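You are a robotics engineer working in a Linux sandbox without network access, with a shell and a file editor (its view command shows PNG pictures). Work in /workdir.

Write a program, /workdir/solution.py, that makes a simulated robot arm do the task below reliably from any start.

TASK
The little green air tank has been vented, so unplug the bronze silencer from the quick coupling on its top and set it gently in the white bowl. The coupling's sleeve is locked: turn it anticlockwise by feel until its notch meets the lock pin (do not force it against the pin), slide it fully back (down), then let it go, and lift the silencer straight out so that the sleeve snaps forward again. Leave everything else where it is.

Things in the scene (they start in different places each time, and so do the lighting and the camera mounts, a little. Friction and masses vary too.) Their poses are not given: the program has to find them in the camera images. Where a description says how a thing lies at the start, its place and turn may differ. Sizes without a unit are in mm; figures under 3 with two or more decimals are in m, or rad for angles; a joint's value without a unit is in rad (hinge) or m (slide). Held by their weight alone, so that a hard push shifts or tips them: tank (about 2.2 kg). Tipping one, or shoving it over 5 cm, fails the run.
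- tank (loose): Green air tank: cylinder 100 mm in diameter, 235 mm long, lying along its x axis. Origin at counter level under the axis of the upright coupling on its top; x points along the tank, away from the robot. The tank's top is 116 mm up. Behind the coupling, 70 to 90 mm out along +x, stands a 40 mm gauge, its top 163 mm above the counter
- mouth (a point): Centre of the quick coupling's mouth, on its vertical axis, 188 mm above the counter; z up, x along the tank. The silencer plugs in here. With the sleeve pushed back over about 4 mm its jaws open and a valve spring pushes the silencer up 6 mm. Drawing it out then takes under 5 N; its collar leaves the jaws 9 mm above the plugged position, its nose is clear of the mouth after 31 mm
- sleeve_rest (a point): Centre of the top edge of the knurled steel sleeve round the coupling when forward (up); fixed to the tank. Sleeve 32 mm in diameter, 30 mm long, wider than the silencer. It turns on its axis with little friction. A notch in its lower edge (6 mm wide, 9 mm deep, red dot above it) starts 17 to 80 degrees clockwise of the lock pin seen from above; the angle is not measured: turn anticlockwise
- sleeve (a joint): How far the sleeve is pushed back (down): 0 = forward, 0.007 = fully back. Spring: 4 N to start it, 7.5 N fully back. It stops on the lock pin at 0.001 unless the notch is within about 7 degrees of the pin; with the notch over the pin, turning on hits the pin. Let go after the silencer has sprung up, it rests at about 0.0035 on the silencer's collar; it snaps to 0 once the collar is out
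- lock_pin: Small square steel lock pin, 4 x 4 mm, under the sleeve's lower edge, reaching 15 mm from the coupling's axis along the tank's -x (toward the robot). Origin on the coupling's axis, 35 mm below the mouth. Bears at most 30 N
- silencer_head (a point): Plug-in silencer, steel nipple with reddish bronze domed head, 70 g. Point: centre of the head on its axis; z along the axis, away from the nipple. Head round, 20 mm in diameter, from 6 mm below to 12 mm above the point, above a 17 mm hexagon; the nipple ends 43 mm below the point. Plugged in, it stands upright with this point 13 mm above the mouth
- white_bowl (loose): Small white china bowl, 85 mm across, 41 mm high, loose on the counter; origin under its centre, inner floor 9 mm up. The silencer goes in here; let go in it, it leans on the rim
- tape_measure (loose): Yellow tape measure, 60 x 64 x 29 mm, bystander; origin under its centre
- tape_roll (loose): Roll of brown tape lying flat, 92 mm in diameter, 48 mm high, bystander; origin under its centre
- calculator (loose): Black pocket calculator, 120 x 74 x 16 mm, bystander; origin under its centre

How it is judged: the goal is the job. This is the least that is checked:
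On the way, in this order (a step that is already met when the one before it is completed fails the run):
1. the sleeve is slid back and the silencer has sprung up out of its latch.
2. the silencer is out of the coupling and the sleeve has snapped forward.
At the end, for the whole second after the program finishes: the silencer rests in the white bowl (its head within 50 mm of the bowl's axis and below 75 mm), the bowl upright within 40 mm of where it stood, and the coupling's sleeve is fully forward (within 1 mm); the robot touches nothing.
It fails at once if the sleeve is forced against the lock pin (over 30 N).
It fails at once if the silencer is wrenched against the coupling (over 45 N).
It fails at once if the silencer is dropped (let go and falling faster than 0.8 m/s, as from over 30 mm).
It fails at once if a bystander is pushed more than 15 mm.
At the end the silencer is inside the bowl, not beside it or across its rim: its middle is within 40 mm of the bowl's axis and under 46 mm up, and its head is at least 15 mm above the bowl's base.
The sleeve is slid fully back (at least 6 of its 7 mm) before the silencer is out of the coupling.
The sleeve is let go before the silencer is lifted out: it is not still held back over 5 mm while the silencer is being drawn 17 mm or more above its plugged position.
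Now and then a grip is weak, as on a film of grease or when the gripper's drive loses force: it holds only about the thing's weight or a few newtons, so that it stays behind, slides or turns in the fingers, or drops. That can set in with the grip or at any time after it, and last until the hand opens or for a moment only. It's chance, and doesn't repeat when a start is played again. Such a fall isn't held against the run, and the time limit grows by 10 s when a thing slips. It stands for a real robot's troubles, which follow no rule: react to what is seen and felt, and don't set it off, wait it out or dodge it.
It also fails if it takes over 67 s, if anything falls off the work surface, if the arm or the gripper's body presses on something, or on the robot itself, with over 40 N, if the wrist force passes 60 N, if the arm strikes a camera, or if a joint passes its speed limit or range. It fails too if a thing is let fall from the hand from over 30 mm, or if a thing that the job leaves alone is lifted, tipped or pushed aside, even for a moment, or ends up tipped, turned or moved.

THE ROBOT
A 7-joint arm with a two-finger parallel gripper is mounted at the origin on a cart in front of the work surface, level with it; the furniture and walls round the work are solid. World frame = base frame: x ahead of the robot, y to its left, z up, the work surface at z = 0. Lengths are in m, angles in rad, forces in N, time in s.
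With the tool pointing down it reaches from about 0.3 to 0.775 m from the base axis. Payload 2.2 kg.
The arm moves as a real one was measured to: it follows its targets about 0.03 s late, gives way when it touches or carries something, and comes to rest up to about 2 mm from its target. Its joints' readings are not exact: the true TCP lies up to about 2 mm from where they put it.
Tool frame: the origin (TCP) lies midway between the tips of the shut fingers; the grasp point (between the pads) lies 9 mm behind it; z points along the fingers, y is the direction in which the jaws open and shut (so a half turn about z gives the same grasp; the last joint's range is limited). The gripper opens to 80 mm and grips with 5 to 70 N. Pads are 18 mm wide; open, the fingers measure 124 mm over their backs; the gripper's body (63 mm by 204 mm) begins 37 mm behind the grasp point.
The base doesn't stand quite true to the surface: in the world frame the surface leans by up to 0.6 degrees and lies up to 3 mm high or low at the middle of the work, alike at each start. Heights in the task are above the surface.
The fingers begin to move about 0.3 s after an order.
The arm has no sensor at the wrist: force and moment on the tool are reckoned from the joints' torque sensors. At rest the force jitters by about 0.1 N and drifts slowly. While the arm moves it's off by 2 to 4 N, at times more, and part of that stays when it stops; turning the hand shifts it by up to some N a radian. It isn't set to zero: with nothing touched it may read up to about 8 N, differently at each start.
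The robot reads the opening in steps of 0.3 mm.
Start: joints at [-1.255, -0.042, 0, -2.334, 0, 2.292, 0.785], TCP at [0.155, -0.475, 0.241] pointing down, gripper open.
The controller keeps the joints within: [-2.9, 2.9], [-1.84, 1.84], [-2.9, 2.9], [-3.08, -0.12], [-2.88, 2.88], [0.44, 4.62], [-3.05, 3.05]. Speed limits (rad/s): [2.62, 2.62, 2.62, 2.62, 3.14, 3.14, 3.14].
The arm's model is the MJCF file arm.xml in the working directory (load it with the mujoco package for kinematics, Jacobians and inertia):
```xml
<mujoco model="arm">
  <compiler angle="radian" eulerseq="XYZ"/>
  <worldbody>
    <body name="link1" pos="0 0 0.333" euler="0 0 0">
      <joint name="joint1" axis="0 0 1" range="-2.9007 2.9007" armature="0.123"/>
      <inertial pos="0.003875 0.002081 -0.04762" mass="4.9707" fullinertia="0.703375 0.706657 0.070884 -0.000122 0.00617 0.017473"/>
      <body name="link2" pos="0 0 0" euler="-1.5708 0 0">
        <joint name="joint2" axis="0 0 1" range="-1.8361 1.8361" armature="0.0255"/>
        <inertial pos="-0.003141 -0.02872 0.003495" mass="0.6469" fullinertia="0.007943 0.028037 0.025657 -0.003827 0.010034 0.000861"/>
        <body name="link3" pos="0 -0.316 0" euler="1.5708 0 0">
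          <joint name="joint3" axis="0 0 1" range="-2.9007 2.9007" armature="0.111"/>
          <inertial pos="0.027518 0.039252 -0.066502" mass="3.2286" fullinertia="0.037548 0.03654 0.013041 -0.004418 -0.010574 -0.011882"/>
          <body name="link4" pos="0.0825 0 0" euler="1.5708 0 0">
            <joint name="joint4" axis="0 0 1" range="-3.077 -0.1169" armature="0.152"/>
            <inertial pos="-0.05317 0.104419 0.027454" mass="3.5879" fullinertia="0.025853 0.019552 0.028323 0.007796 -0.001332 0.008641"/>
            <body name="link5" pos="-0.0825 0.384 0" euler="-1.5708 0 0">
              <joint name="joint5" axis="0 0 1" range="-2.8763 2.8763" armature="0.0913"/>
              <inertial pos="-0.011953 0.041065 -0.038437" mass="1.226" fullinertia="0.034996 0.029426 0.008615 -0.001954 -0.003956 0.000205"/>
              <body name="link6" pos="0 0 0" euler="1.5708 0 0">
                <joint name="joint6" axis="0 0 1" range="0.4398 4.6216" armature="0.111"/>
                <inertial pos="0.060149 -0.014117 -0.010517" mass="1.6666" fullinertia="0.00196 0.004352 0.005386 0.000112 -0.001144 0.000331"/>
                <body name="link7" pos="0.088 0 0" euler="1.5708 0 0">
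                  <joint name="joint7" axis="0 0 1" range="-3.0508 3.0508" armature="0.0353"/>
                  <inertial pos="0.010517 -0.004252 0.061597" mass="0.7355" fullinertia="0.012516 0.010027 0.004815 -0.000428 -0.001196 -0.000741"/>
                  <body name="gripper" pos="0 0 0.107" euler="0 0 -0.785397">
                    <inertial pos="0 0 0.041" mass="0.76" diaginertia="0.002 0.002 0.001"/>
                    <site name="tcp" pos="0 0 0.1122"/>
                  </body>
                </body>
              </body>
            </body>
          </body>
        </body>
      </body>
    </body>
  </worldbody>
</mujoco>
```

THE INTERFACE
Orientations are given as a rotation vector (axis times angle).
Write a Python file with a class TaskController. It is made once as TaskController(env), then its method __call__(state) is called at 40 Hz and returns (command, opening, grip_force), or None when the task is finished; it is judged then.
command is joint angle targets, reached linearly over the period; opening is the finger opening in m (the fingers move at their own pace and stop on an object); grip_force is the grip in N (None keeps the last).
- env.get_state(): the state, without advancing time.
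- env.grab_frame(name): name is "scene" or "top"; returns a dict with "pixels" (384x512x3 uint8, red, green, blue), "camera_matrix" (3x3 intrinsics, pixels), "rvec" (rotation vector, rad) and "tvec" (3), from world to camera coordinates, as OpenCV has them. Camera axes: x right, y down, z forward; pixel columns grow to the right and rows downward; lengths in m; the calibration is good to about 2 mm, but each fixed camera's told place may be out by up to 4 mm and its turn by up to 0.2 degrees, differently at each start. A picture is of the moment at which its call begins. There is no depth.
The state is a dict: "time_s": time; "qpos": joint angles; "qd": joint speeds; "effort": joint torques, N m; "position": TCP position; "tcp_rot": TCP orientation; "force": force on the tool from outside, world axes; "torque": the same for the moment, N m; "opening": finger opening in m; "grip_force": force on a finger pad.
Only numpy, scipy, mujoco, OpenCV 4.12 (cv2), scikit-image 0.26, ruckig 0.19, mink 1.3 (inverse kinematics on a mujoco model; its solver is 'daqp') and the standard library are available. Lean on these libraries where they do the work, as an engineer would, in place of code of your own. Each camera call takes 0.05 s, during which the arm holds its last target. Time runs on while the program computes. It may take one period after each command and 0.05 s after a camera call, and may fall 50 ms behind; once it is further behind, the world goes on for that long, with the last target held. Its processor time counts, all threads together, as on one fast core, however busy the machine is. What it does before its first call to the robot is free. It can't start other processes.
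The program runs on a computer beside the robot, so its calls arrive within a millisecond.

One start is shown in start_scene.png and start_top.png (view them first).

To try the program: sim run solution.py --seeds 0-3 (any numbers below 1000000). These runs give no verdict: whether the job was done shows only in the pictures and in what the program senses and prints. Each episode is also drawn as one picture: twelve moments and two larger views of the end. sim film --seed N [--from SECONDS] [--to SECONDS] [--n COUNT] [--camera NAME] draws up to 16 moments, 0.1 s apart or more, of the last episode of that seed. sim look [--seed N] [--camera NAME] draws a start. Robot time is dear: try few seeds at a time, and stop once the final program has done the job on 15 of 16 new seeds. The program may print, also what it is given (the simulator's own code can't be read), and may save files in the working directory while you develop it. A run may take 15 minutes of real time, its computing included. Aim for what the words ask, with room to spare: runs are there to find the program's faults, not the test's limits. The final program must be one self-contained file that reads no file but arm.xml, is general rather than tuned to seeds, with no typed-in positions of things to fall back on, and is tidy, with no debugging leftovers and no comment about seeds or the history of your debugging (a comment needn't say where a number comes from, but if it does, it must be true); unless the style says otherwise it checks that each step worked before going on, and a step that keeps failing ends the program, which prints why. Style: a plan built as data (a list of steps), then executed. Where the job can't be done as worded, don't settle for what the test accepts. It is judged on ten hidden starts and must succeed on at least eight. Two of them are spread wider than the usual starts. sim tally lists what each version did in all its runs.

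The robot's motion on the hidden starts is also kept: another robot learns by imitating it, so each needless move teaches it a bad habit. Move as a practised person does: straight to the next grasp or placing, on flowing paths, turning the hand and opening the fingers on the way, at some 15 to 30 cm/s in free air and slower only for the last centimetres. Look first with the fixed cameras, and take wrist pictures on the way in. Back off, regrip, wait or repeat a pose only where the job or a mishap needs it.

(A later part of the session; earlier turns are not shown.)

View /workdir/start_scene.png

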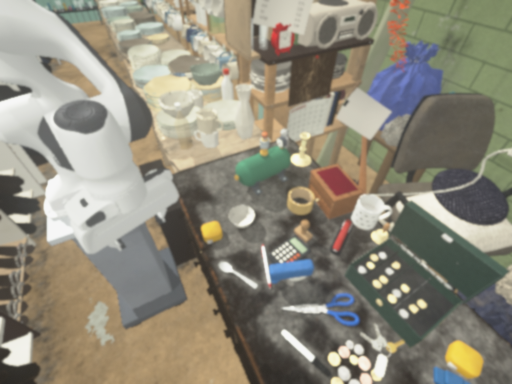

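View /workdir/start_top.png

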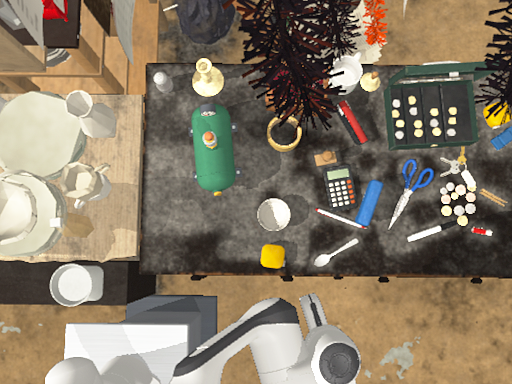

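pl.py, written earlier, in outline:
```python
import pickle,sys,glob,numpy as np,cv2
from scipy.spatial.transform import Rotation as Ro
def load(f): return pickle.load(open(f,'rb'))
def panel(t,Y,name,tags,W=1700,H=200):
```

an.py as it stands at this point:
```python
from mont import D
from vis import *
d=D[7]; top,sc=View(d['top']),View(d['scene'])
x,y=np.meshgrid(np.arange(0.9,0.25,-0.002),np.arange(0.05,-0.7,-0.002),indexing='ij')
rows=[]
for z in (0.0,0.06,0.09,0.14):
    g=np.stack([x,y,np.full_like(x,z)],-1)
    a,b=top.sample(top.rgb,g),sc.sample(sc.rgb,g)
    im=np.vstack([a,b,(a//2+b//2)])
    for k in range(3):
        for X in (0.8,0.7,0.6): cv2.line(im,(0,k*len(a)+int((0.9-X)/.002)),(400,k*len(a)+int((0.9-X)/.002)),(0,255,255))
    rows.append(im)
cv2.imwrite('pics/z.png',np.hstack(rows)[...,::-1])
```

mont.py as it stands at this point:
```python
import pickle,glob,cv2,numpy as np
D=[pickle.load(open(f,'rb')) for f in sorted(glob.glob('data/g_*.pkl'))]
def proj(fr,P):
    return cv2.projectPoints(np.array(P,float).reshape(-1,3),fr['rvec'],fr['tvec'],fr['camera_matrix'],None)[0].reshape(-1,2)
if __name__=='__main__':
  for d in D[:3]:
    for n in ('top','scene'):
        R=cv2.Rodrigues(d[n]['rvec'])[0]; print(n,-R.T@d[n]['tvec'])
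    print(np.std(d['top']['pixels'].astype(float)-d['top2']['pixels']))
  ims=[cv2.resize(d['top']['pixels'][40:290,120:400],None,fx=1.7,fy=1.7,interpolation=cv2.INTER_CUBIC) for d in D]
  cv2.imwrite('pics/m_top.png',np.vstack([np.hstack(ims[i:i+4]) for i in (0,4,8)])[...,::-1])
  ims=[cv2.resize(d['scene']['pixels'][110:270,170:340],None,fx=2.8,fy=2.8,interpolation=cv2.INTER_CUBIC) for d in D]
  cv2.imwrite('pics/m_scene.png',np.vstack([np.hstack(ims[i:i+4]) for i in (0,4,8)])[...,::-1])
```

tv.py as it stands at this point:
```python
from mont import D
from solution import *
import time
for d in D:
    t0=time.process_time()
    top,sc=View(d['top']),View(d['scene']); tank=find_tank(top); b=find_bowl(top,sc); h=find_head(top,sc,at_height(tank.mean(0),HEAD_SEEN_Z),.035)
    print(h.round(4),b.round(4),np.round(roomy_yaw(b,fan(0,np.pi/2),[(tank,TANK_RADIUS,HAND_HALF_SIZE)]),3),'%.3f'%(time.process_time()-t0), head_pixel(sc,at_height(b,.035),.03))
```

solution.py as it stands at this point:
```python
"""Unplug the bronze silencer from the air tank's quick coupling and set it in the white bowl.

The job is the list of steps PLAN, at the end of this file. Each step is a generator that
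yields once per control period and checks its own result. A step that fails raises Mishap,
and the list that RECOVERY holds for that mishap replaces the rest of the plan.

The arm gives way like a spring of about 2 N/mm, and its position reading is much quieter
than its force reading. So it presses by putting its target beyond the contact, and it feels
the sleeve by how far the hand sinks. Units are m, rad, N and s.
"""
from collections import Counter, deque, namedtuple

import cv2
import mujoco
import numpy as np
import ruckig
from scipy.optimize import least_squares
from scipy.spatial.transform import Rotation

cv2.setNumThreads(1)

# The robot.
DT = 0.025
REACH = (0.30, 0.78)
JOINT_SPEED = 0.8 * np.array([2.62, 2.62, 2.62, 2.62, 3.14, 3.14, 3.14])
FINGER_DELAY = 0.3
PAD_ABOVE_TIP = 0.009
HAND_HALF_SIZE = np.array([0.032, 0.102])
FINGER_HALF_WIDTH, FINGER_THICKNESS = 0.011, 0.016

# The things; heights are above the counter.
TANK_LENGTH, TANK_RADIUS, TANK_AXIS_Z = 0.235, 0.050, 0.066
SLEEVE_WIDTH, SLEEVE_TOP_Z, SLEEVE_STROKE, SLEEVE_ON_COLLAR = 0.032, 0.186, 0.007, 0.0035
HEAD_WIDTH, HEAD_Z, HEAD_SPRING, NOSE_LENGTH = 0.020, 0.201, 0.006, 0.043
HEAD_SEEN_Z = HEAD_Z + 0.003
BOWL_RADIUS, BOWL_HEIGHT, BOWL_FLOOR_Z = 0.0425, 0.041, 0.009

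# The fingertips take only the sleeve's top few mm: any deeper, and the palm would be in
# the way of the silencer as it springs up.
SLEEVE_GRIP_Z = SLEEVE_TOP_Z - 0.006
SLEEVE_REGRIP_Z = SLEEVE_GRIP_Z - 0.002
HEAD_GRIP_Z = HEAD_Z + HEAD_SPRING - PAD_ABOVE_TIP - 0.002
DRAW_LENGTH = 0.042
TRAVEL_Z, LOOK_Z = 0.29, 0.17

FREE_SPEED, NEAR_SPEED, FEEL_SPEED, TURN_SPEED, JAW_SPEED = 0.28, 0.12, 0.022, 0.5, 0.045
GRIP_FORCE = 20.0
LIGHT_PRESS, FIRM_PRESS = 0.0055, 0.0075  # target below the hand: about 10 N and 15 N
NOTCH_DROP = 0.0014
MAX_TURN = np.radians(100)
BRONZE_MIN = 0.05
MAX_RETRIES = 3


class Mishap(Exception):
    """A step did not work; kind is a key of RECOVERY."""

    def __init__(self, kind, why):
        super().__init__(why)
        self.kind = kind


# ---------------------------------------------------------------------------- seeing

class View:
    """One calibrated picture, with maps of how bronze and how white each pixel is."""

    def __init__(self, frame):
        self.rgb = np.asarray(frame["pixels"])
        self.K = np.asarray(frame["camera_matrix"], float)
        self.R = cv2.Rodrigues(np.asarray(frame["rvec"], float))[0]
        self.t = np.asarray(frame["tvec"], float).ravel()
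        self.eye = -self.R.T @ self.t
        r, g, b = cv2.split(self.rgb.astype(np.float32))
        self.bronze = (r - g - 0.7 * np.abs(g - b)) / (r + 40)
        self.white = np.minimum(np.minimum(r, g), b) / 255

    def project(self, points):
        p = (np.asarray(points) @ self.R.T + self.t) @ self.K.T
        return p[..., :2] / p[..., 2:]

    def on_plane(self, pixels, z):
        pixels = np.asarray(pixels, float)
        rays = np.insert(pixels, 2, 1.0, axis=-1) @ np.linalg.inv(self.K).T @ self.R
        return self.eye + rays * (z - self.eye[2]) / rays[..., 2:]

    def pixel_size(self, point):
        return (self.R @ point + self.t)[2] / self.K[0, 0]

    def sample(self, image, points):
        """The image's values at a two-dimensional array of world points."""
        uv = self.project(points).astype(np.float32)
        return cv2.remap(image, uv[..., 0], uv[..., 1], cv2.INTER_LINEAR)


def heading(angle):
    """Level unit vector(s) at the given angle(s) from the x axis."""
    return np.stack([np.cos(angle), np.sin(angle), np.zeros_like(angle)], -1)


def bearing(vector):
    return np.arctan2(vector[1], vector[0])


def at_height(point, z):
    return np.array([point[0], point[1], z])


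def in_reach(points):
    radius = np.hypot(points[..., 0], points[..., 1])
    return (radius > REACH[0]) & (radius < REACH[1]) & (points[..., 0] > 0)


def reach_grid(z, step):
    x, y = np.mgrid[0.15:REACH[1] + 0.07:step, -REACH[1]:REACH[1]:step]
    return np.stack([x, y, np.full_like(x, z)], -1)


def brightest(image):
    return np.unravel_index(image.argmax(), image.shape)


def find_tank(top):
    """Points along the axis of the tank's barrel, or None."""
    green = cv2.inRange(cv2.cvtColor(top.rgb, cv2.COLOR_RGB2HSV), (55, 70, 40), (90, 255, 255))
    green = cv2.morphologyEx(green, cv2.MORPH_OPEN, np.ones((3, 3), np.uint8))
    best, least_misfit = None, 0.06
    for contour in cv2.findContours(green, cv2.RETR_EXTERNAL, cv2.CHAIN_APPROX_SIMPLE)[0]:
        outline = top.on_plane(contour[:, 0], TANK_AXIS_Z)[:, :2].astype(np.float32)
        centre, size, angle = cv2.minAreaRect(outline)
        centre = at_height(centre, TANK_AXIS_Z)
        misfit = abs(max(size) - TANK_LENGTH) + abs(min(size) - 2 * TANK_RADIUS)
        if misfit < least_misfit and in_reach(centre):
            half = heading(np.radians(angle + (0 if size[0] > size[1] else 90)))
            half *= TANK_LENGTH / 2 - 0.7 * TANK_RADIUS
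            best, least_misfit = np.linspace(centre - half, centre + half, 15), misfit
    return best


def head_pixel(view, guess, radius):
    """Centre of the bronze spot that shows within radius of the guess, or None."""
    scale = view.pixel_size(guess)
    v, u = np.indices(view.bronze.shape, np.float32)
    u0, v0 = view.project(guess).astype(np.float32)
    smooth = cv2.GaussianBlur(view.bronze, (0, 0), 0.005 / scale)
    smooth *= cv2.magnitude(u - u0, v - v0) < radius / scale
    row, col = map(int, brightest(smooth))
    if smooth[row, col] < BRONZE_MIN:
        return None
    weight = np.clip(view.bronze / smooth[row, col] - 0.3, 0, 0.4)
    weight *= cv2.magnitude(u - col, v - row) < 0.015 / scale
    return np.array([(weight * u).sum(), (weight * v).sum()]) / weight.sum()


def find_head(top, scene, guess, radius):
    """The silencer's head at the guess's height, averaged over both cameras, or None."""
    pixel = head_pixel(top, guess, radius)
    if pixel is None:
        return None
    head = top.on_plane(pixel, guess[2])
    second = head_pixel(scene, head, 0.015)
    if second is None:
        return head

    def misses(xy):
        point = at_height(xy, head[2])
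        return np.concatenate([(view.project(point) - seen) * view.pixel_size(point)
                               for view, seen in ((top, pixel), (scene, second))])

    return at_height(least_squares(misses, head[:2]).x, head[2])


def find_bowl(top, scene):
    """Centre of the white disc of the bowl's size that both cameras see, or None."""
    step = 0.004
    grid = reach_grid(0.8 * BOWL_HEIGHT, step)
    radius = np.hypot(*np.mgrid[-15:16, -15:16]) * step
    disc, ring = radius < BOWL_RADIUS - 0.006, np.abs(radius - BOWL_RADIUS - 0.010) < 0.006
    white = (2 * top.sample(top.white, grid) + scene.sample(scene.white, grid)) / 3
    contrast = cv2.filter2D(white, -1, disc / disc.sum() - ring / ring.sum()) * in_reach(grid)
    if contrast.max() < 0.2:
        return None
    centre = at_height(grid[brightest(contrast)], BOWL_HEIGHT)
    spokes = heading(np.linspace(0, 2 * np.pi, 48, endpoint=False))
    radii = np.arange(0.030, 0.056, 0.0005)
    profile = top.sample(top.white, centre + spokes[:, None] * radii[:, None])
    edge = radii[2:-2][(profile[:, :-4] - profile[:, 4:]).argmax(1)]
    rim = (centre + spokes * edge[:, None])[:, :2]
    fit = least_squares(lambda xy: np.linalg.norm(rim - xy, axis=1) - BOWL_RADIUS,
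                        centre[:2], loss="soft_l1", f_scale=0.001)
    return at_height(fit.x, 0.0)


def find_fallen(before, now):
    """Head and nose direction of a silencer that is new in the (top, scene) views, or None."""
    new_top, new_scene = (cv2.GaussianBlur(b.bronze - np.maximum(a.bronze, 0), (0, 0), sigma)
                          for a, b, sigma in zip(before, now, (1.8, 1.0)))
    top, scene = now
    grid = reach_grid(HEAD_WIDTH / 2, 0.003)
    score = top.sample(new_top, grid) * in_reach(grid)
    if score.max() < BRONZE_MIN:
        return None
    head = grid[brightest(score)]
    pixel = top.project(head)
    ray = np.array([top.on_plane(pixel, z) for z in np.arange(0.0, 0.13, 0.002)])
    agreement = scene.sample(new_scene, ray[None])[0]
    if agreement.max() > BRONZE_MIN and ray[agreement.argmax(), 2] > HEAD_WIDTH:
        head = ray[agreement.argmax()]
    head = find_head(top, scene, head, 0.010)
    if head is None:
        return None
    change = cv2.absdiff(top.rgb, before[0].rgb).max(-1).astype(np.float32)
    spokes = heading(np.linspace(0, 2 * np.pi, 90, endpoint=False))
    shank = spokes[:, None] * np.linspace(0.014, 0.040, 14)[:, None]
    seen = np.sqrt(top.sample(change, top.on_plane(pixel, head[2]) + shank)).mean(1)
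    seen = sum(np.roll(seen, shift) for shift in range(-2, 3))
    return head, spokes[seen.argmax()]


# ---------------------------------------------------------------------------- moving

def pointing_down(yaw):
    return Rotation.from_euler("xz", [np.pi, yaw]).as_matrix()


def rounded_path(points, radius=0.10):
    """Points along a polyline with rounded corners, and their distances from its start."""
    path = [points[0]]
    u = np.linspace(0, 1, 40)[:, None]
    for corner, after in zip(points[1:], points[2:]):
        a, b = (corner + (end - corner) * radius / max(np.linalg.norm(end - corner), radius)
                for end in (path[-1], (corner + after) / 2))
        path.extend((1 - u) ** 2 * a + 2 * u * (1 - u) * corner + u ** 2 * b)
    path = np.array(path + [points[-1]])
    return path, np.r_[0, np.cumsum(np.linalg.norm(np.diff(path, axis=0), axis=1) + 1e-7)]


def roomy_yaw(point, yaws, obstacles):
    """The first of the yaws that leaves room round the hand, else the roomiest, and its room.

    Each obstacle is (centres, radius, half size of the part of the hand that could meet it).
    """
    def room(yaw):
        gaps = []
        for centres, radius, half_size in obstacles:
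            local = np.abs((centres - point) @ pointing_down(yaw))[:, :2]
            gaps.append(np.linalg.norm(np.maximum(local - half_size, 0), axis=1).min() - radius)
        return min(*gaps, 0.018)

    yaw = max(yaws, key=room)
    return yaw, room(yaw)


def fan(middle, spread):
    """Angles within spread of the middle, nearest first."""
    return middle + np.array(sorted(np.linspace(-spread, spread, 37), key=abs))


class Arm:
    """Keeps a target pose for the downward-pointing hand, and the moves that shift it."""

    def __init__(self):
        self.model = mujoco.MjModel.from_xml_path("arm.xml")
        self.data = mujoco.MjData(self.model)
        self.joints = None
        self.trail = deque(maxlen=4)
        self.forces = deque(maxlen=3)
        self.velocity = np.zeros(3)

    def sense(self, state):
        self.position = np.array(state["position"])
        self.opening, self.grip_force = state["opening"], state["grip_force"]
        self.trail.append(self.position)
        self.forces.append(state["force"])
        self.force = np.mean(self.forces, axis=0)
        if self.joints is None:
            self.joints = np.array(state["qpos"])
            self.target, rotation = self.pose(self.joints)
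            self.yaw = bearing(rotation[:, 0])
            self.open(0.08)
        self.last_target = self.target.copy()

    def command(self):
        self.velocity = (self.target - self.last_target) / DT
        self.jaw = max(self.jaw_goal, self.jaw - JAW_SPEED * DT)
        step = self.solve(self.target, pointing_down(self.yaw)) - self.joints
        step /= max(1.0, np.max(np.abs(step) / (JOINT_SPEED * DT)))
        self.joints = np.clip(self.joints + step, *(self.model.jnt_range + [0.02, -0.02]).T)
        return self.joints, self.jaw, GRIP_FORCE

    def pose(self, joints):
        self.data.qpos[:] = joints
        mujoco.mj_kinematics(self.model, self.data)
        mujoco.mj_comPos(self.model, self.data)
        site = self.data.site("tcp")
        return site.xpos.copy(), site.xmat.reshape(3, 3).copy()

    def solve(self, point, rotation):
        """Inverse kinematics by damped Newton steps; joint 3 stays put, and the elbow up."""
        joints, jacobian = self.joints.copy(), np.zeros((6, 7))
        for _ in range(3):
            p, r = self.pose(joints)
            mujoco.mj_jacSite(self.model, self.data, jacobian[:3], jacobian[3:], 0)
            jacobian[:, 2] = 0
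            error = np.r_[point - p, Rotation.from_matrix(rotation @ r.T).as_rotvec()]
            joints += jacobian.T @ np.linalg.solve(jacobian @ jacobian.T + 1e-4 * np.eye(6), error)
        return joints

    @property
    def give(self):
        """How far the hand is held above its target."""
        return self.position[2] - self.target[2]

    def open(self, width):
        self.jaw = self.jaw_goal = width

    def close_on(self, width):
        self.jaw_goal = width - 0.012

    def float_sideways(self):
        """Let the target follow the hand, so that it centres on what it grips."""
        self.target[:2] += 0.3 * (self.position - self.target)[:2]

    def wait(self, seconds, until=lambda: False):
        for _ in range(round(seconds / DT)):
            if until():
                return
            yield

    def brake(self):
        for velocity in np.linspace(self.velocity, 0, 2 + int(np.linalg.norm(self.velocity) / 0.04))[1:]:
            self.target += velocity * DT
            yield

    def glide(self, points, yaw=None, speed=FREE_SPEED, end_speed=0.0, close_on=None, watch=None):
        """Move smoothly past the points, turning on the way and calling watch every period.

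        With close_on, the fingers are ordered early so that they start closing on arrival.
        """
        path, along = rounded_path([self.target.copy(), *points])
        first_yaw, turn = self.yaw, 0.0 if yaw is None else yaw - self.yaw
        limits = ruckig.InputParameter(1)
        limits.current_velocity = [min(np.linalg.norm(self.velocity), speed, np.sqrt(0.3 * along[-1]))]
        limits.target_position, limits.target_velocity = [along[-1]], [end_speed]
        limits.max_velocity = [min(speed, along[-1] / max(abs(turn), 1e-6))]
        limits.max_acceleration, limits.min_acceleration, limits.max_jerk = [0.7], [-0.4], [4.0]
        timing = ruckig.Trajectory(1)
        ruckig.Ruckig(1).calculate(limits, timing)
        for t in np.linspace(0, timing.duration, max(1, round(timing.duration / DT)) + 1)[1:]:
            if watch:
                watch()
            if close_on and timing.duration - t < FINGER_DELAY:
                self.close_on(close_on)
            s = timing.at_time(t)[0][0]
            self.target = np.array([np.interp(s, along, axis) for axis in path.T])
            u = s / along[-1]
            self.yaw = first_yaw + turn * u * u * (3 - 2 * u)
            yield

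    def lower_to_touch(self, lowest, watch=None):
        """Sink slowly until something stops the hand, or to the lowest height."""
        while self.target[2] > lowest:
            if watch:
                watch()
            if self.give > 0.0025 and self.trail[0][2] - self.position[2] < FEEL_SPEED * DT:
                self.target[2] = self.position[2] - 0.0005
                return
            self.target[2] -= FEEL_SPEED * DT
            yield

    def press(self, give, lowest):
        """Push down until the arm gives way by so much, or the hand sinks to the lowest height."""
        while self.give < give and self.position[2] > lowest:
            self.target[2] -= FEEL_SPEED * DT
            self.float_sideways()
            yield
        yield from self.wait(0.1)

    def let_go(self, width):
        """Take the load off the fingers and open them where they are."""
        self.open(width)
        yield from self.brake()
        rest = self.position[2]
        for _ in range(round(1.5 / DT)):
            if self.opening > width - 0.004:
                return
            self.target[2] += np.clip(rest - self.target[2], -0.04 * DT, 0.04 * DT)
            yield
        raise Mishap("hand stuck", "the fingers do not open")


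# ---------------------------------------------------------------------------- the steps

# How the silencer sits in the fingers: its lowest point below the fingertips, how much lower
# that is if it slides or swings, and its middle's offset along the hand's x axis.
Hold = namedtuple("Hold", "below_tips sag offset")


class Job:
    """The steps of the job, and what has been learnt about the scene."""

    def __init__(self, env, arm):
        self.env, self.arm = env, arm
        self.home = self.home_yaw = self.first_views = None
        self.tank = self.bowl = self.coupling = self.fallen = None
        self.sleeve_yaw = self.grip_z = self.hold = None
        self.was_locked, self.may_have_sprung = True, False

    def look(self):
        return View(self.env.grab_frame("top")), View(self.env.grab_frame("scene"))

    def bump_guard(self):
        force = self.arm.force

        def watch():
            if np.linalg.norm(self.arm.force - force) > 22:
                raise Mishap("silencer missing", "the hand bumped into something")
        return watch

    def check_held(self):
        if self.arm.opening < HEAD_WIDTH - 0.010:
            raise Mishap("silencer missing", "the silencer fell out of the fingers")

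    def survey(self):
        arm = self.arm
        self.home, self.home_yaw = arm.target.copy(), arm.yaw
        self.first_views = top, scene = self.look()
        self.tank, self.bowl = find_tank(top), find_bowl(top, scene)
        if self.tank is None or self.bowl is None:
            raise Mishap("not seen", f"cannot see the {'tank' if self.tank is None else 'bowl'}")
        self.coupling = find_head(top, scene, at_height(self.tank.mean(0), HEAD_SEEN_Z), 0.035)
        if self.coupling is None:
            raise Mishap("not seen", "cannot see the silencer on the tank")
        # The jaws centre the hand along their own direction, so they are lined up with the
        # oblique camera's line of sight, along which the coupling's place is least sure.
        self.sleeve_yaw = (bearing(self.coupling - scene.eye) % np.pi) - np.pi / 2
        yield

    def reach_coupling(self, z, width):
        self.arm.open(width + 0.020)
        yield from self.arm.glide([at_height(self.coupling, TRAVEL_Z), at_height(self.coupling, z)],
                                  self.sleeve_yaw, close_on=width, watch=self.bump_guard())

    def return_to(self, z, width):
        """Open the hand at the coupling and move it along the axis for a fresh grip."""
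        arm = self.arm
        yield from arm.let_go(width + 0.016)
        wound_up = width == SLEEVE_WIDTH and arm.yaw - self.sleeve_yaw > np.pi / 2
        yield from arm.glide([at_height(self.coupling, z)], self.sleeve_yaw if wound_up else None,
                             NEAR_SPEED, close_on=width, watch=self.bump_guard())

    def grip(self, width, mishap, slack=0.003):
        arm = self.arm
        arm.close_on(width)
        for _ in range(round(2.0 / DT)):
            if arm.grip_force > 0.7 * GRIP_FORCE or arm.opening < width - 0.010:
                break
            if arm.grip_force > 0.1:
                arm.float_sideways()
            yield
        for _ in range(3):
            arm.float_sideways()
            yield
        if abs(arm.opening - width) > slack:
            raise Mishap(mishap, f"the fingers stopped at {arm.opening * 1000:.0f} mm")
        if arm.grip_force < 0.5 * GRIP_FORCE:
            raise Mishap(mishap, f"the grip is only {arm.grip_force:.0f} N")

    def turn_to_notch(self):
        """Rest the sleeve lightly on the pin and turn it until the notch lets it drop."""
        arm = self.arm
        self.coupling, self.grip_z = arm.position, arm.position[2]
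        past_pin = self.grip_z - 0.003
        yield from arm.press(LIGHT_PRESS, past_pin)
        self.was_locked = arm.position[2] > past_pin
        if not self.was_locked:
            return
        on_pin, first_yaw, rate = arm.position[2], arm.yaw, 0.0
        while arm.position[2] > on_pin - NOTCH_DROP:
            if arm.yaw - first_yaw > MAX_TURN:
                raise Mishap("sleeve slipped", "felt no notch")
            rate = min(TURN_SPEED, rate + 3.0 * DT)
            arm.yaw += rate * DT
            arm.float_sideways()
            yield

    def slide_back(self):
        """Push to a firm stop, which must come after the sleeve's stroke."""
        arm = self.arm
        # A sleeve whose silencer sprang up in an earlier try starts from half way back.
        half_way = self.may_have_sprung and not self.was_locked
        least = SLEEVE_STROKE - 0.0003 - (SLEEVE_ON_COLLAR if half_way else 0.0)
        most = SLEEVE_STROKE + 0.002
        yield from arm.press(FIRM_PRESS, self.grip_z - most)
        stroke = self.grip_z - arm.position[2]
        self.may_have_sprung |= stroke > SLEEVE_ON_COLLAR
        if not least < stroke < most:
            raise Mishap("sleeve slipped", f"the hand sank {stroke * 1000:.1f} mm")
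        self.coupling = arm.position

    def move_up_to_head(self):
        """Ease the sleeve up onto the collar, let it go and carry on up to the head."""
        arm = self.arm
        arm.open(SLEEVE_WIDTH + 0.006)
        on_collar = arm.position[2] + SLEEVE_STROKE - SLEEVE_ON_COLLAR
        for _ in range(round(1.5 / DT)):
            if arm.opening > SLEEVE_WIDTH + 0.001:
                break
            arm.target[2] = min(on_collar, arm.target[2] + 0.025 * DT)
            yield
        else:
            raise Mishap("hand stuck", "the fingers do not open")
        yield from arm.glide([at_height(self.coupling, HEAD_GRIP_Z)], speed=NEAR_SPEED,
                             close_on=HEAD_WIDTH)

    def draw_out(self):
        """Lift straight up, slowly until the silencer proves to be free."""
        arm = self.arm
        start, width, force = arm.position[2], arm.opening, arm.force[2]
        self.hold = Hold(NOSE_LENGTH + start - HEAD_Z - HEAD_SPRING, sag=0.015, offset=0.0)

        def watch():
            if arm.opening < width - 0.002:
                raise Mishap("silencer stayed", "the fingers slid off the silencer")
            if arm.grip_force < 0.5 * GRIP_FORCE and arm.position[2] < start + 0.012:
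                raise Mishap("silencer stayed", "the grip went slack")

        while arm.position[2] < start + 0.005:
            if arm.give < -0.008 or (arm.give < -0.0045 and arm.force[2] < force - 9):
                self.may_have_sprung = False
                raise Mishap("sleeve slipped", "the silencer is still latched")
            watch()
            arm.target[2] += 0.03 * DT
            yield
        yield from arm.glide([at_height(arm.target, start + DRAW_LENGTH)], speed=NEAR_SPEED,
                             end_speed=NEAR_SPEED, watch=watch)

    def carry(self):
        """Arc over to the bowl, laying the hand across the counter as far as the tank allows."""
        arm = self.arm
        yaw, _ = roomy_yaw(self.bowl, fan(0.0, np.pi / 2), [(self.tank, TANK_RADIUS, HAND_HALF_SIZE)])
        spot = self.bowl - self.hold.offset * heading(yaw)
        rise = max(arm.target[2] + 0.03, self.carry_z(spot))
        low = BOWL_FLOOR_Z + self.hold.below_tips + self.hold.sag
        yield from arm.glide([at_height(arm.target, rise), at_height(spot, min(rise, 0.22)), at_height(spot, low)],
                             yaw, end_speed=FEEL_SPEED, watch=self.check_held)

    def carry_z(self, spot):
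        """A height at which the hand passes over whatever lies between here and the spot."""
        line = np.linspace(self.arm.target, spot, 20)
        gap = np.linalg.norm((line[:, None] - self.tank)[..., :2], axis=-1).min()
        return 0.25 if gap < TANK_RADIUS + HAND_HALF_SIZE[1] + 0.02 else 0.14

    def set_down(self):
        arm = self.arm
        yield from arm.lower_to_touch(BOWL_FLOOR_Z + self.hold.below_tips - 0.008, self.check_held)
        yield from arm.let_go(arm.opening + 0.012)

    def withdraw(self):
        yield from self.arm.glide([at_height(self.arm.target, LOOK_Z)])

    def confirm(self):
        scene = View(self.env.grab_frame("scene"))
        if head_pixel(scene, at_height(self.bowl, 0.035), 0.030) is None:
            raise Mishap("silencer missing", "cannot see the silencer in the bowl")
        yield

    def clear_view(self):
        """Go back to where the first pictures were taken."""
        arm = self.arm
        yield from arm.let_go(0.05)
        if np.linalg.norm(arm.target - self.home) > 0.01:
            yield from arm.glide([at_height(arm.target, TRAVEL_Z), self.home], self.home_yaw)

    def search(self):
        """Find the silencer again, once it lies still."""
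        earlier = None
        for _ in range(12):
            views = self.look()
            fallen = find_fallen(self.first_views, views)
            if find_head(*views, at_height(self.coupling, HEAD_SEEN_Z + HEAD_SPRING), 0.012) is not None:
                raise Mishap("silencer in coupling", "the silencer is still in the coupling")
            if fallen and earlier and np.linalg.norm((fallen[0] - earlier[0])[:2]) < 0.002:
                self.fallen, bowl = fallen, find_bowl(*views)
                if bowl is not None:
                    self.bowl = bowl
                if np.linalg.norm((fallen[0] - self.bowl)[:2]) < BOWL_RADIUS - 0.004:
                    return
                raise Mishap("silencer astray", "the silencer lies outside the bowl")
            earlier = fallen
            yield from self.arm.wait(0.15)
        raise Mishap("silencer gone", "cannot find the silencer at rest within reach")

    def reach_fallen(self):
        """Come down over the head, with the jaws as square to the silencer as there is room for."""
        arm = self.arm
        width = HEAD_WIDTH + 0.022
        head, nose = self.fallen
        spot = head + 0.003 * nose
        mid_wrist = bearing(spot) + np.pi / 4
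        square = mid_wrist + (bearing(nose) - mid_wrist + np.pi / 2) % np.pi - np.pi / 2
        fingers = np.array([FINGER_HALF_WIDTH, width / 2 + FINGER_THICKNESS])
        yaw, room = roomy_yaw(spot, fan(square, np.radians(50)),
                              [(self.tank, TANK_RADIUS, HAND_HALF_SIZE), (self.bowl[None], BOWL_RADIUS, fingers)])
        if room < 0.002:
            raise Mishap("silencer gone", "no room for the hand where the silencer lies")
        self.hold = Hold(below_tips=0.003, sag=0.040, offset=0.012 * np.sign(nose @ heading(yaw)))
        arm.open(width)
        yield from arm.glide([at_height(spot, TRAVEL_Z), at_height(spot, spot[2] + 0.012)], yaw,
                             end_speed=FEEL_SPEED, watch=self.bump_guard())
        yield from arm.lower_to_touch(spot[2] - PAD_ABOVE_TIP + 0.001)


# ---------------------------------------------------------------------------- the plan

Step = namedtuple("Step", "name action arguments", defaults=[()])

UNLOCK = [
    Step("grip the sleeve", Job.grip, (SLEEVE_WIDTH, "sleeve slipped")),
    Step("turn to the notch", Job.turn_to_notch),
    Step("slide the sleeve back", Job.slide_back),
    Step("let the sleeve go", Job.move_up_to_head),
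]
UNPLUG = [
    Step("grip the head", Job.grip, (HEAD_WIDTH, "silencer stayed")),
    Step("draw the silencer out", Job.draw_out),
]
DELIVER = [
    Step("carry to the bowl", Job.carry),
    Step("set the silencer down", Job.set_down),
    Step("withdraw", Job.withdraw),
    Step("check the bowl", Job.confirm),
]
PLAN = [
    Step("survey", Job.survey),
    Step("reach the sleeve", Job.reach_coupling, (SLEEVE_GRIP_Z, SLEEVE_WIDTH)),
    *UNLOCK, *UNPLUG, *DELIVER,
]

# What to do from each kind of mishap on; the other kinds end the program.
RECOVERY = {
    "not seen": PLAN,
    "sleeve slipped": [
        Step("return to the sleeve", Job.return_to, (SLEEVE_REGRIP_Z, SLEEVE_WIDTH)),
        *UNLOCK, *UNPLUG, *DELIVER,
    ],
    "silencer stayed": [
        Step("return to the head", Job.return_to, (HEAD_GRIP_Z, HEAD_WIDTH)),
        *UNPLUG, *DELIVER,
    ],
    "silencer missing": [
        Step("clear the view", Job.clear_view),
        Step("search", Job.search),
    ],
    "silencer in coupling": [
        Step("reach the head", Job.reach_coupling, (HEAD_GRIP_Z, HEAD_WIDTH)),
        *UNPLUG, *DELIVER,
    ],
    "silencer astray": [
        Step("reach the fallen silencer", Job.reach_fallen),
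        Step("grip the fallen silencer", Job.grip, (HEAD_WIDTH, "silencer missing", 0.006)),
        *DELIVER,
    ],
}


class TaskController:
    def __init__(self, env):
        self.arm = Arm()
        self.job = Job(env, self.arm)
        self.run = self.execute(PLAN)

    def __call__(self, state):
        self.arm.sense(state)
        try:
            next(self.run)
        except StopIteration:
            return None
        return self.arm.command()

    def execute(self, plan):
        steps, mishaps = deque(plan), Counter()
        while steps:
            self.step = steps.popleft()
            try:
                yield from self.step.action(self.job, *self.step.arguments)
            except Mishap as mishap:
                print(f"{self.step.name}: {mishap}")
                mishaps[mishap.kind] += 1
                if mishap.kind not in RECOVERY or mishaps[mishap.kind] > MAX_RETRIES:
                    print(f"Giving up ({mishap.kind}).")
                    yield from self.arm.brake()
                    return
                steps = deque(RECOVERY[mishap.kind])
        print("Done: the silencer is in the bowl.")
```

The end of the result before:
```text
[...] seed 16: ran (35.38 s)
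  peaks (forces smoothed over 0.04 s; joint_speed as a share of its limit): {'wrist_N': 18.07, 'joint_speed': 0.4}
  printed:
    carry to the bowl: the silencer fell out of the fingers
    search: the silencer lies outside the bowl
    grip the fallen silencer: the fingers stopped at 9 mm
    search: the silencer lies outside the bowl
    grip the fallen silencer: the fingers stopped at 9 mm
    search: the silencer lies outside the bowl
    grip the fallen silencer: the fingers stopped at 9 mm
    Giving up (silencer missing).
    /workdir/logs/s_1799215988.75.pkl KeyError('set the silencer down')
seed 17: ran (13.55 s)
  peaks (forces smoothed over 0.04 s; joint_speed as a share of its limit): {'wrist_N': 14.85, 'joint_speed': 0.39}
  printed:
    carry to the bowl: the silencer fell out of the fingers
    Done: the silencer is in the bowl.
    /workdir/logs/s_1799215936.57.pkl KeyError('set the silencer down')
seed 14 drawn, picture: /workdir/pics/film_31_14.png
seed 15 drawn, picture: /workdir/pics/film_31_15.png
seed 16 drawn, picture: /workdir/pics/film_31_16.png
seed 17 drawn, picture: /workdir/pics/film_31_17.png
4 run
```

```bash
cd /workdir; cat > an.py <<'E'
from pl import *
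from solution import *
import sys
N=int(sys.argv[1]); rows=[]
for f in sorted(glob.glob('logs/s_*.pkl'))[-N:]:
    log,fr=load(f)
    V=[(t,n,View(x),st) for t,st,n,x in fr]
    first=(V[0][2],V[1][2]); S=[i for i,v in enumerate(V[:-1]) if v[0]=='search' and v[1]=='top']
    row=[]
    for i in S[1::2][:4]:
        now=(V[i][2],V[i+1][2]); r=find_fallen(first,now); print(f,'%.1f'%V[i][3]['time_s'],r)
        c=r[0] if r else find_bowl(*first)
        for v in now:
            u,w=v.project(c).astype(int); im=cv2.resize(np.pad(v.rgb,((40,40),(40,40),(0,0)))[w+10:w+70,u+10:u+70],None,fx=4,fy=4,interpolation=cv2.INTER_CUBIC)
            if r:
                a,b=[tuple(((v.project(p)-[u,w]+30.5)*4).astype(int)) for p in (r[0],r[0]+.043*r[1])]; cv2.circle(im,a,2,(0,255,255),-1); cv2.circle(im,b,2,(255,0,255),-1)
            row.append(im)
    for l0,l in zip(log,log[1:]):
        if l['tag']!=l0['tag'] and l['tag'].startswith('grip the fallen'): print('  grip at',l['position'],np.degrees(l['yaw']))
    row+=[np.zeros((240,240,3),np.uint8)]*(8-len(row)); rows.append(np.hstack(row))
cv2.imwrite('pics/z.png',np.vstack(rows)[...,::-1])
E
python an.py 4
```

View /workdir/pics/z.png

```text
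logs/s_1799215936.57.pkl 12.1 (array([ 0.58510666, -0.4262958 ,  0.026     ]), array([-0.2419219 ,  0.97029573,  0.        ]))
logs/s_1799215938.82.pkl 12.2 (array([ 0.43889951, -0.40120014,  0.01      ]), array([-0.91354546, -0.40673664,  0.        ]))
logs/s_1799215939.47.pkl 11.4 (array([ 0.41301691, -0.46019417,  0.01      ]), array([-0.0348995 ,  0.99939083,  0.        ]))
logs/s_1799215988.75.pkl 11.5 (array([ 0.56047136, -0.46773187,  0.028     ]), array([-0.99756405, -0.06975647,  0.        ]))
logs/s_1799215988.75.pkl 20.4 (array([ 0.55597108, -0.46684059,  0.028     ]), array([-0.9781476 , -0.20791169,  0.        ]))
logs/s_1799215988.75.pkl 29.1 (array([ 0.55594278, -0.46686317,  0.028     ]), array([-0.9781476 , -0.20791169,  0.        ]))
  grip at [ 0.55702347 -0.46671752  0.02291869] 53.99999999999997
  grip at [ 0.5523504  -0.46628123  0.02520176] 53.66666666666667
  grip at [ 0.55232741 -0.46630327  0.02521071] 53.66666666666667
```

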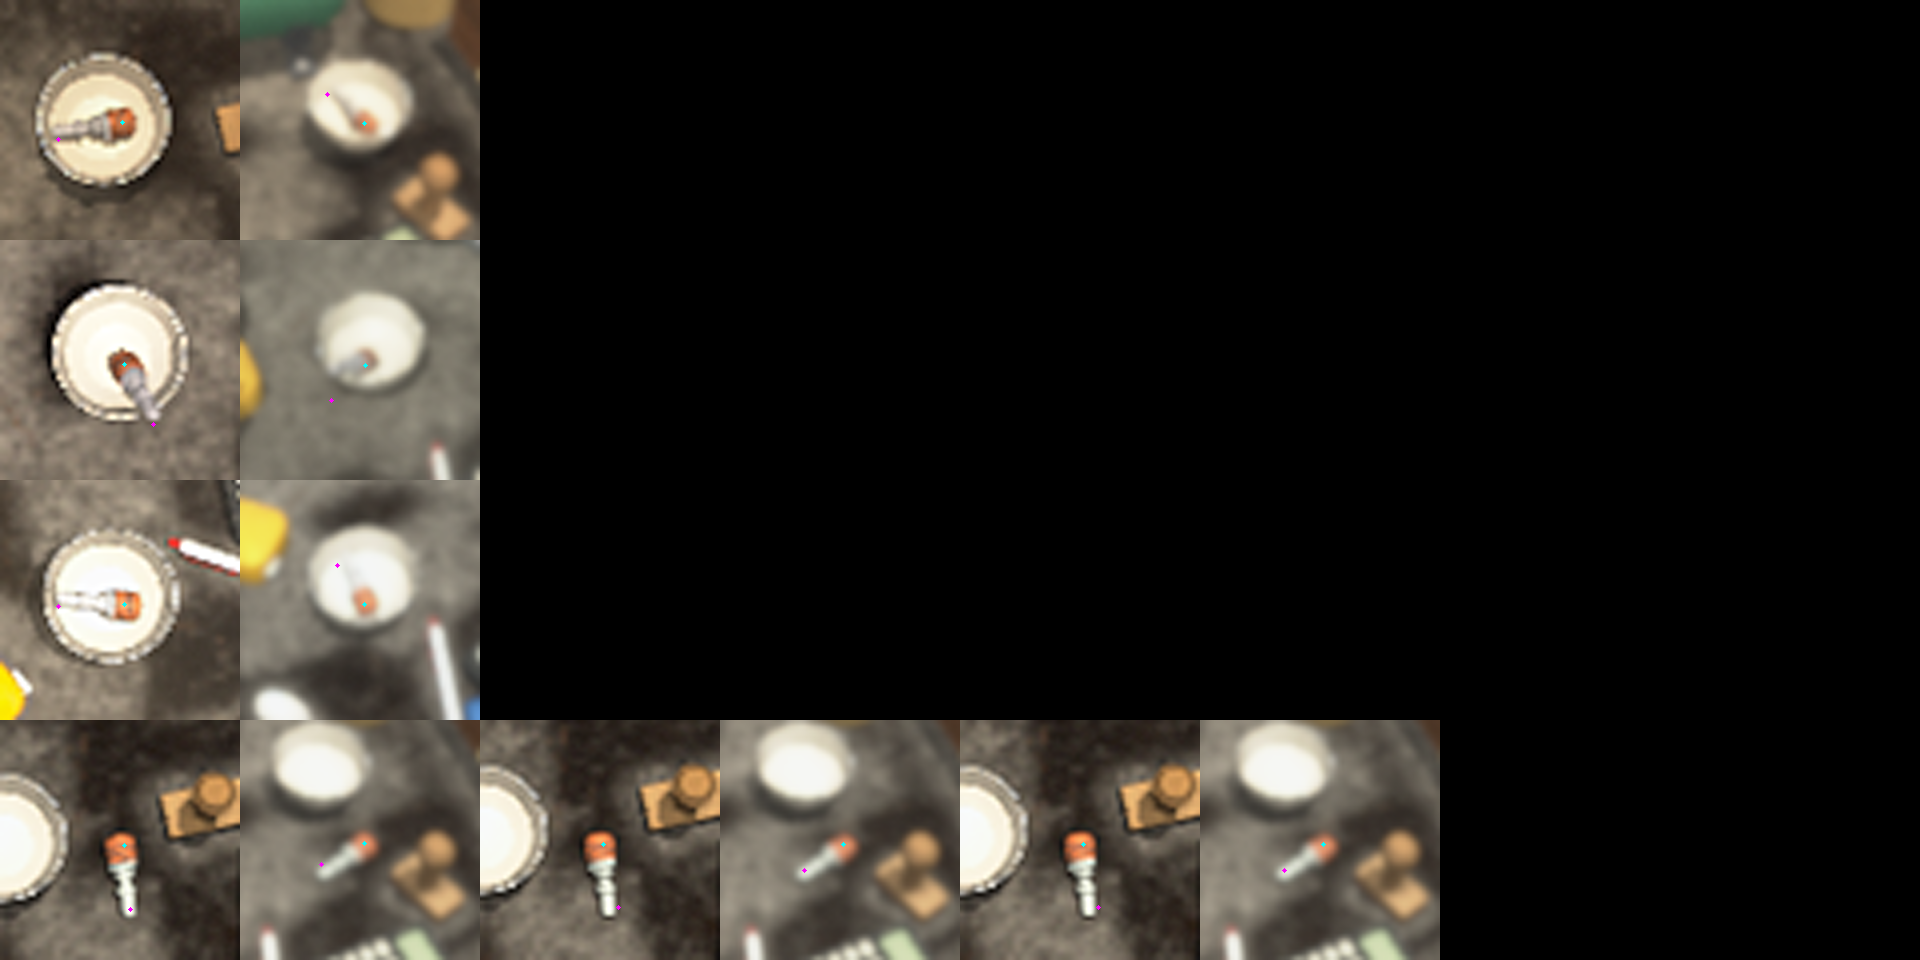

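```bash
cd /workdir; python - <<'E'
s=open('solution.py').read()
def rep(a,b):
    global s
    assert s.count(a)==1,a
    s=s.replace(a,b)
a=s.index('def find_fallen'); b=s.index('# ---------------------------------------------------------------------------- moving')
s=s[:a]+'''def find_fallen(first_top, top, scene):
    """Head and nose direction of a silencer that has come to lie on the counter, or None."""
    grid = reach_grid(HEAD_WIDTH / 2, 0.003)
    new_bronze = cv2.GaussianBlur(top.bronze - np.maximum(first_top.bronze, 0), (0, 0), 1.8)
    score = top.sample(new_bronze, grid) * in_reach(grid)
    if score.max() < BRONZE_MIN:
        return None
    spot = grid[brightest(score)]
    head = find_head(top, scene, spot, 0.010)
    if head is None:
        return None
    change = cv2.absdiff(top.rgb, first_top.rgb).max(-1).astype(np.float32)
    spokes = heading(np.linspace(0, 2 * np.pi, 90, endpoint=False))
    shanks = spot + spokes[:, None] * np.linspace(0.014, 0.040, 14)[:, None]
    seen = np.sqrt(top.sample(change, shanks)).mean(1)
    seen = sum(np.roll(seen, shift) for shift in range(-2, 3))
    return head, spokes[seen.argmax()]


'''+s[b:]
rep("self.first_views = top, scene = self.look()","top, scene = self.look()\n        self.first_top = top")
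rep("self.first_views = None","self.first_top = None")
rep("find_fallen(self.first_views, views)","find_fallen(self.first_top, *views)")
rep('''def roomy_yaw(point, yaws, obstacles):
    """The first of the yaws that leaves room round''','''def roomy_yaw(point, yaws, obstacles, enough):
    """The first of the yaws that leaves enough room round''')
rep("min(*gaps, 0.018)","min(*gaps, enough)")
rep('''        yaw, _ = roomy_yaw(self.bowl, fan(0.0, np.pi / 2), [(self.tank, TANK_RADIUS, HAND_HALF_SIZE)])
''','''        obstacles = [(self.tank, TANK_RADIUS, HAND_HALF_SIZE)]
        yaw, _ = roomy_yaw(self.bowl, fan(0.0, np.pi / 2), obstacles, enough=0.018)
''')
rep('''        yaw, room = roomy_yaw(spot, fan(square, np.radians(50)),
                              [(self.tank, TANK_RADIUS, HAND_HALF_SIZE), (self.bowl[None], BOWL_RADIUS, fingers)])
        if room < 0.002:
''','''        obstacles = [(self.tank, TANK_RADIUS, HAND_HALF_SIZE), (self.bowl[None], BOWL_RADIUS, fingers)]
        yaw, room = roomy_yaw(spot, fan(square, np.radians(55)), obstacles, enough=0.002)
        if room < -0.008:
''')
rep("width = HEAD_WIDTH + 0.022","width = HEAD_WIDTH + 0.020")
rep("at_height(spot, spot[2] + 0.012)], yaw,","at_height(spot, 0.03)], yaw,")
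rep("arm.lower_to_touch(spot[2] - PAD_ABOVE_TIP + 0.001)","arm.lower_to_touch(0.001)")
rep('"silencer missing", 0.006','"silencer missing", 0.009')
open('solution.py','w').write(s)
E
sed -i 's/find_fallen(first,now)/find_fallen(first[0],*now)/' an.py
sed -i "s/if s.step.name.startswith('carry') and s.t0 is None and .*: s.t0=st\['time_s'\]/if s.step.name.startswith('carry') and s.t0 is None: s.t0=st['time_s']+DELAY/; s/if s.t0 and st\['time_s'\]<s.t0+0.12/if s.t0 and s.t0<st['time_s']<s.t0+0.12/" inj_drop.txt
(cat solution.py logger.txt; echo "DELAY=0.4"; cat inj_drop.txt) > t_drop.py; sim run t_drop.py --seeds 14-17;  python an.py 4
```

View /workdir/pics/z.png

```text
seed 14: ran (13.95 s)
  peaks (forces smoothed over 0.04 s; joint_speed as a share of its limit): {'wrist_N': 13.51, 'joint_speed': 0.29}
  printed:
    carry to the bowl: the silencer fell out of the fingers
    Done: the silencer is in the bowl.
    /workdir/logs/s_1799216087.42.pkl KeyError('set the silencer down')
seed 15: ran (23.37 s)
  peaks (forces smoothed over 0.04 s; joint_speed as a share of its limit): {'wrist_N': 17.37, 'joint_speed': 0.42}
  printed:
    carry to the bowl: the silencer fell out of the fingers
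    search: the silencer lies outside the bowl
    Done: the silencer is in the bowl.
    logs/s_1799216110.43.pkl turn 20 gripz 179.4 stroke 7.6 floor 18.5 yaw 0 cpl [ 0.495 -0.128] bowl [ 0.414 -0.451]
seed 16: ran (13.77 s)
  peaks (forces smoothed over 0.04 s; joint_speed as a share of its limit): {'wrist_N': 18.07, 'joint_speed': 0.35}
  printed:
    carry to the bowl: the silencer fell out of the fingers
    Done: the silencer is in the bowl.
    /workdir/logs/s_1799216095.37.pkl KeyError('set the silencer down')
seed 17: ran (14.22 s)
  peaks (forces smoothed over 0.04 s; joint_speed as a share of its limit): {'wrist_N': 14.85, 'joint_speed': 0.39}
  printed:
    carry to the bowl: the silencer fell out of the fingers
    Done: the silencer is in the bowl.
    /workdir/logs/s_1799216090.47.pkl KeyError('set the silencer down')
seed 14 drawn, picture: /workdir/pics/film_35_14.png
seed 15 drawn, picture: /workdir/pics/film_35_15.png
seed 16 drawn, picture: /workdir/pics/film_35_16.png
seed 17 drawn, picture: /workdir/pics/film_35_17.png
4 run
logs/s_1799216087.42.pkl 12.4 (array([ 0.42809883, -0.40030752,  0.01      ]), array([0.80901699, 0.58778525, 0.        ]))
logs/s_1799216090.47.pkl 12.7 (array([ 0.59986068, -0.41486244,  0.01      ]), array([-0.8480481 ,  0.52991926,  0.        ]))
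logs/s_1799216095.37.pkl 12.3 (array([ 0.58306779, -0.44829787,  0.01      ]), array([-0.9781476 ,  0.20791169,  0.        ]))
logs/s_1799216110.43.pkl 11.1 (array([ 0.45699414, -0.36760801,  0.01      ]), array([0.10452846, 0.9945219 , 0.        ]))
  grip at [ 0.45640164 -0.36348849  0.00175041] 84.00000000000003
```

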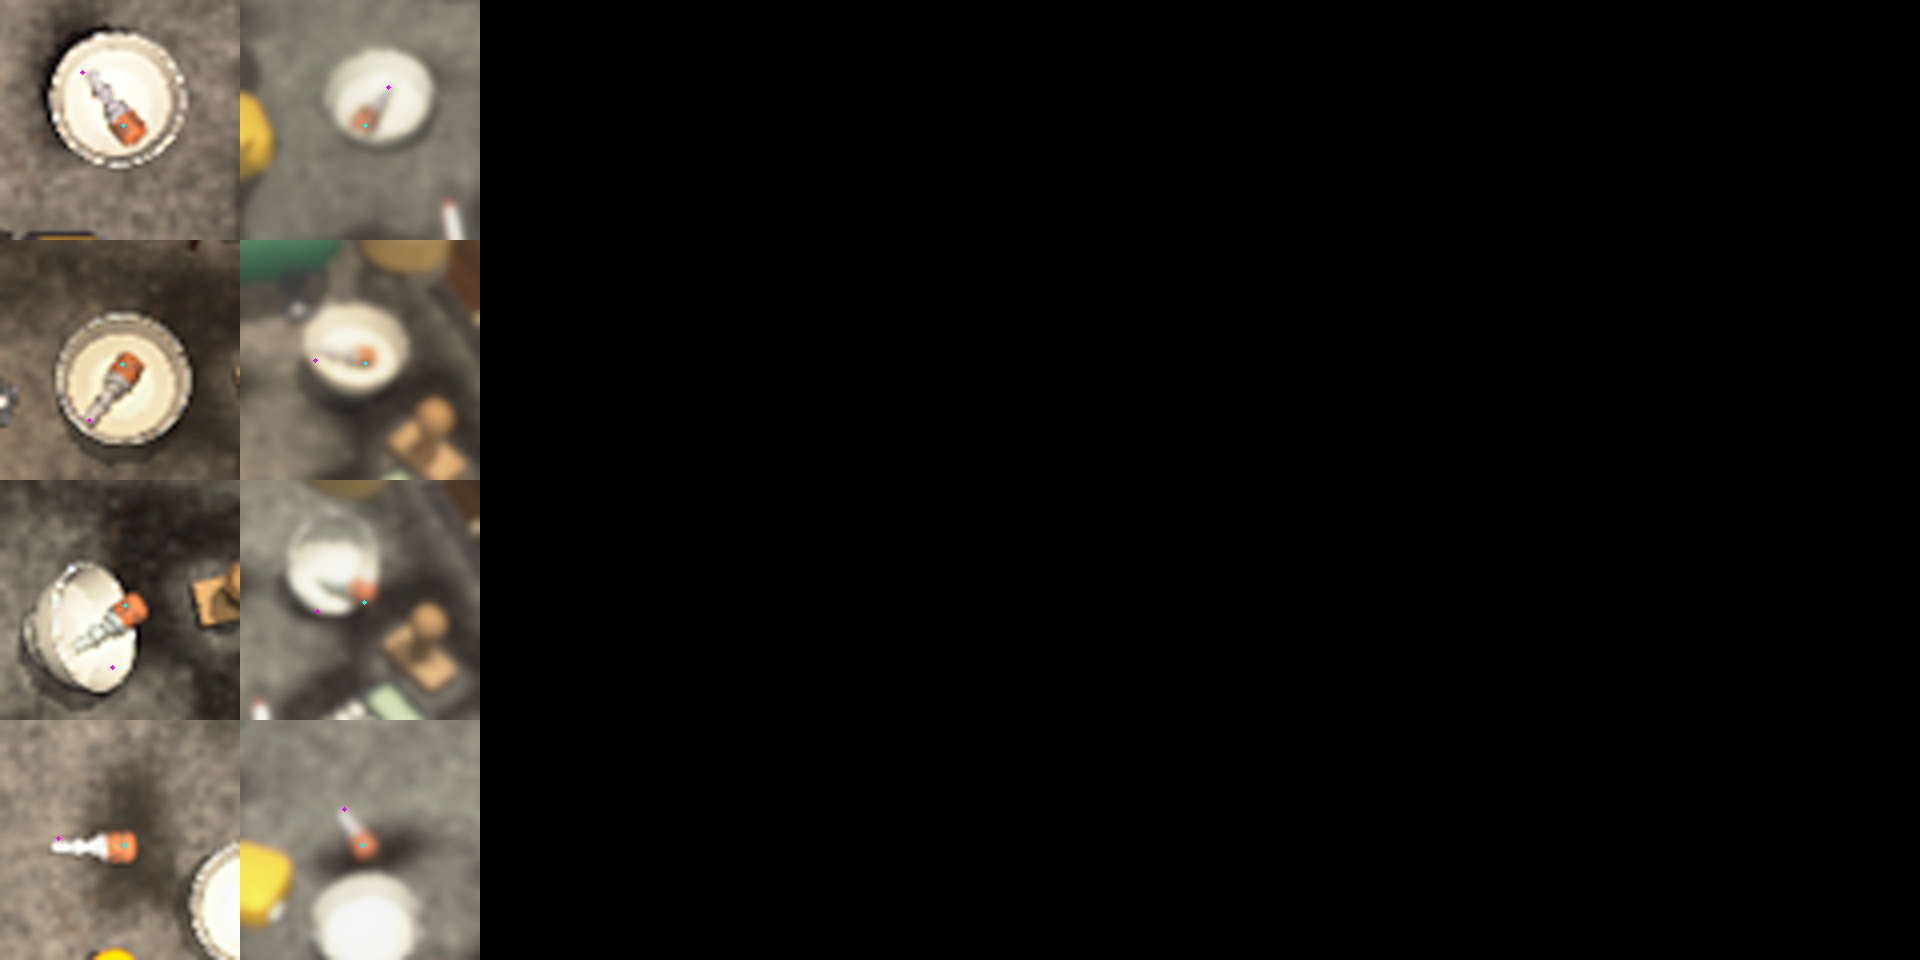

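```bash
cd /workdir; python - <<'E'
s=open('solution.py').read()
def rep(a,b):
    global s
    assert s.count(a)==1,a
    s=s.replace(a,b)
rep('''def find_bowl(top, scene):
    """Centre of the white disc of the bowl's size that both cameras see, or None."""
''','''def find_bowl(top, scene, roundness=0.0):
    """Centre of the white disc of the bowl's size that both cameras see, or None.

    At least the share roundness of its edge must lie on the circle of an upright bowl's rim.
    """
''')
rep("    return at_height(fit.x, 0.0)\n","    return at_height(fit.x, 0.0) if np.mean(np.abs(fit.fun) < 0.003) >= roundness else None\n")
rep("min(rise, 0.22)","min(rise, 0.18)")
open('solution.py','w').write(s)
E
cat > tv.py <<'E'
from mont import D
from solution import *
from pl import load
import glob
def rd(t,s): return max(r for r in np.arange(0,1.01,.02) if find_bowl(t,s,r) is not None)
print([round(rd(View(d['top']),View(d['scene'])),2) for d in D])
for f in sorted(glob.glob('logs/s_*.pkl'))[-8:]:
    fr=load(f)[1]; S=[i for i,v in enumerate(fr[:-1]) if v[0]=='search' and v[2]=='top']
    print(f,round(rd(View(fr[0][3]),View(fr[1][3])),2),round(rd(View(fr[S[1]][3]),View(fr[S[1]+1][3])),2))
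E
python tv.py
```

```text
[np.float64(0.94), np.float64(0.74), np.float64(0.88), np.float64(0.8), np.float64(0.78), np.float64(0.7), np.float64(0.7), np.float64(0.76), np.float64(0.8), np.float64(0.94), np.float64(0.64), np.float64(0.64)]
logs/s_1799215936.57.pkl 0.94 0.94
logs/s_1799215938.82.pkl 0.84 0.8
logs/s_1799215939.47.pkl 0.54 0.64
logs/s_1799215988.75.pkl 0.82 0.82
logs/s_1799216087.42.pkl 0.84 0.78
logs/s_1799216090.47.pkl 0.94 0.94
logs/s_1799216095.37.pkl 0.82 0.38
logs/s_1799216110.43.pkl 0.54 0.58
```

```bash
cd /workdir; python - <<'E'
s=open('solution.py').read()
a='''    edge = radii[2:-2]'''
s=s.replace(a,'''    profile = np.maximum.accumulate(profile[:, ::-1], axis=1)[:, ::-1]  # hides edges inside the rim
'''+a)
open('solution.py','w').write(s)
E
python tv.py | sed 's/np.float64//g'
```

```text
[(0.94), (0.74), (0.86), (0.84), (0.76), (0.74), (0.66), (0.7), (0.82), (0.94), (0.64), (0.6)]
logs/s_1799215936.57.pkl 0.94 0.94
logs/s_1799215938.82.pkl 0.88 0.84
logs/s_1799215939.47.pkl 0.56 0.68
logs/s_1799215988.75.pkl 0.74 0.72
logs/s_1799216087.42.pkl 0.88 0.84
logs/s_1799216090.47.pkl 0.94 0.94
logs/s_1799216095.37.pkl 0.74 0.24
logs/s_1799216110.43.pkl 0.56 0.62
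```

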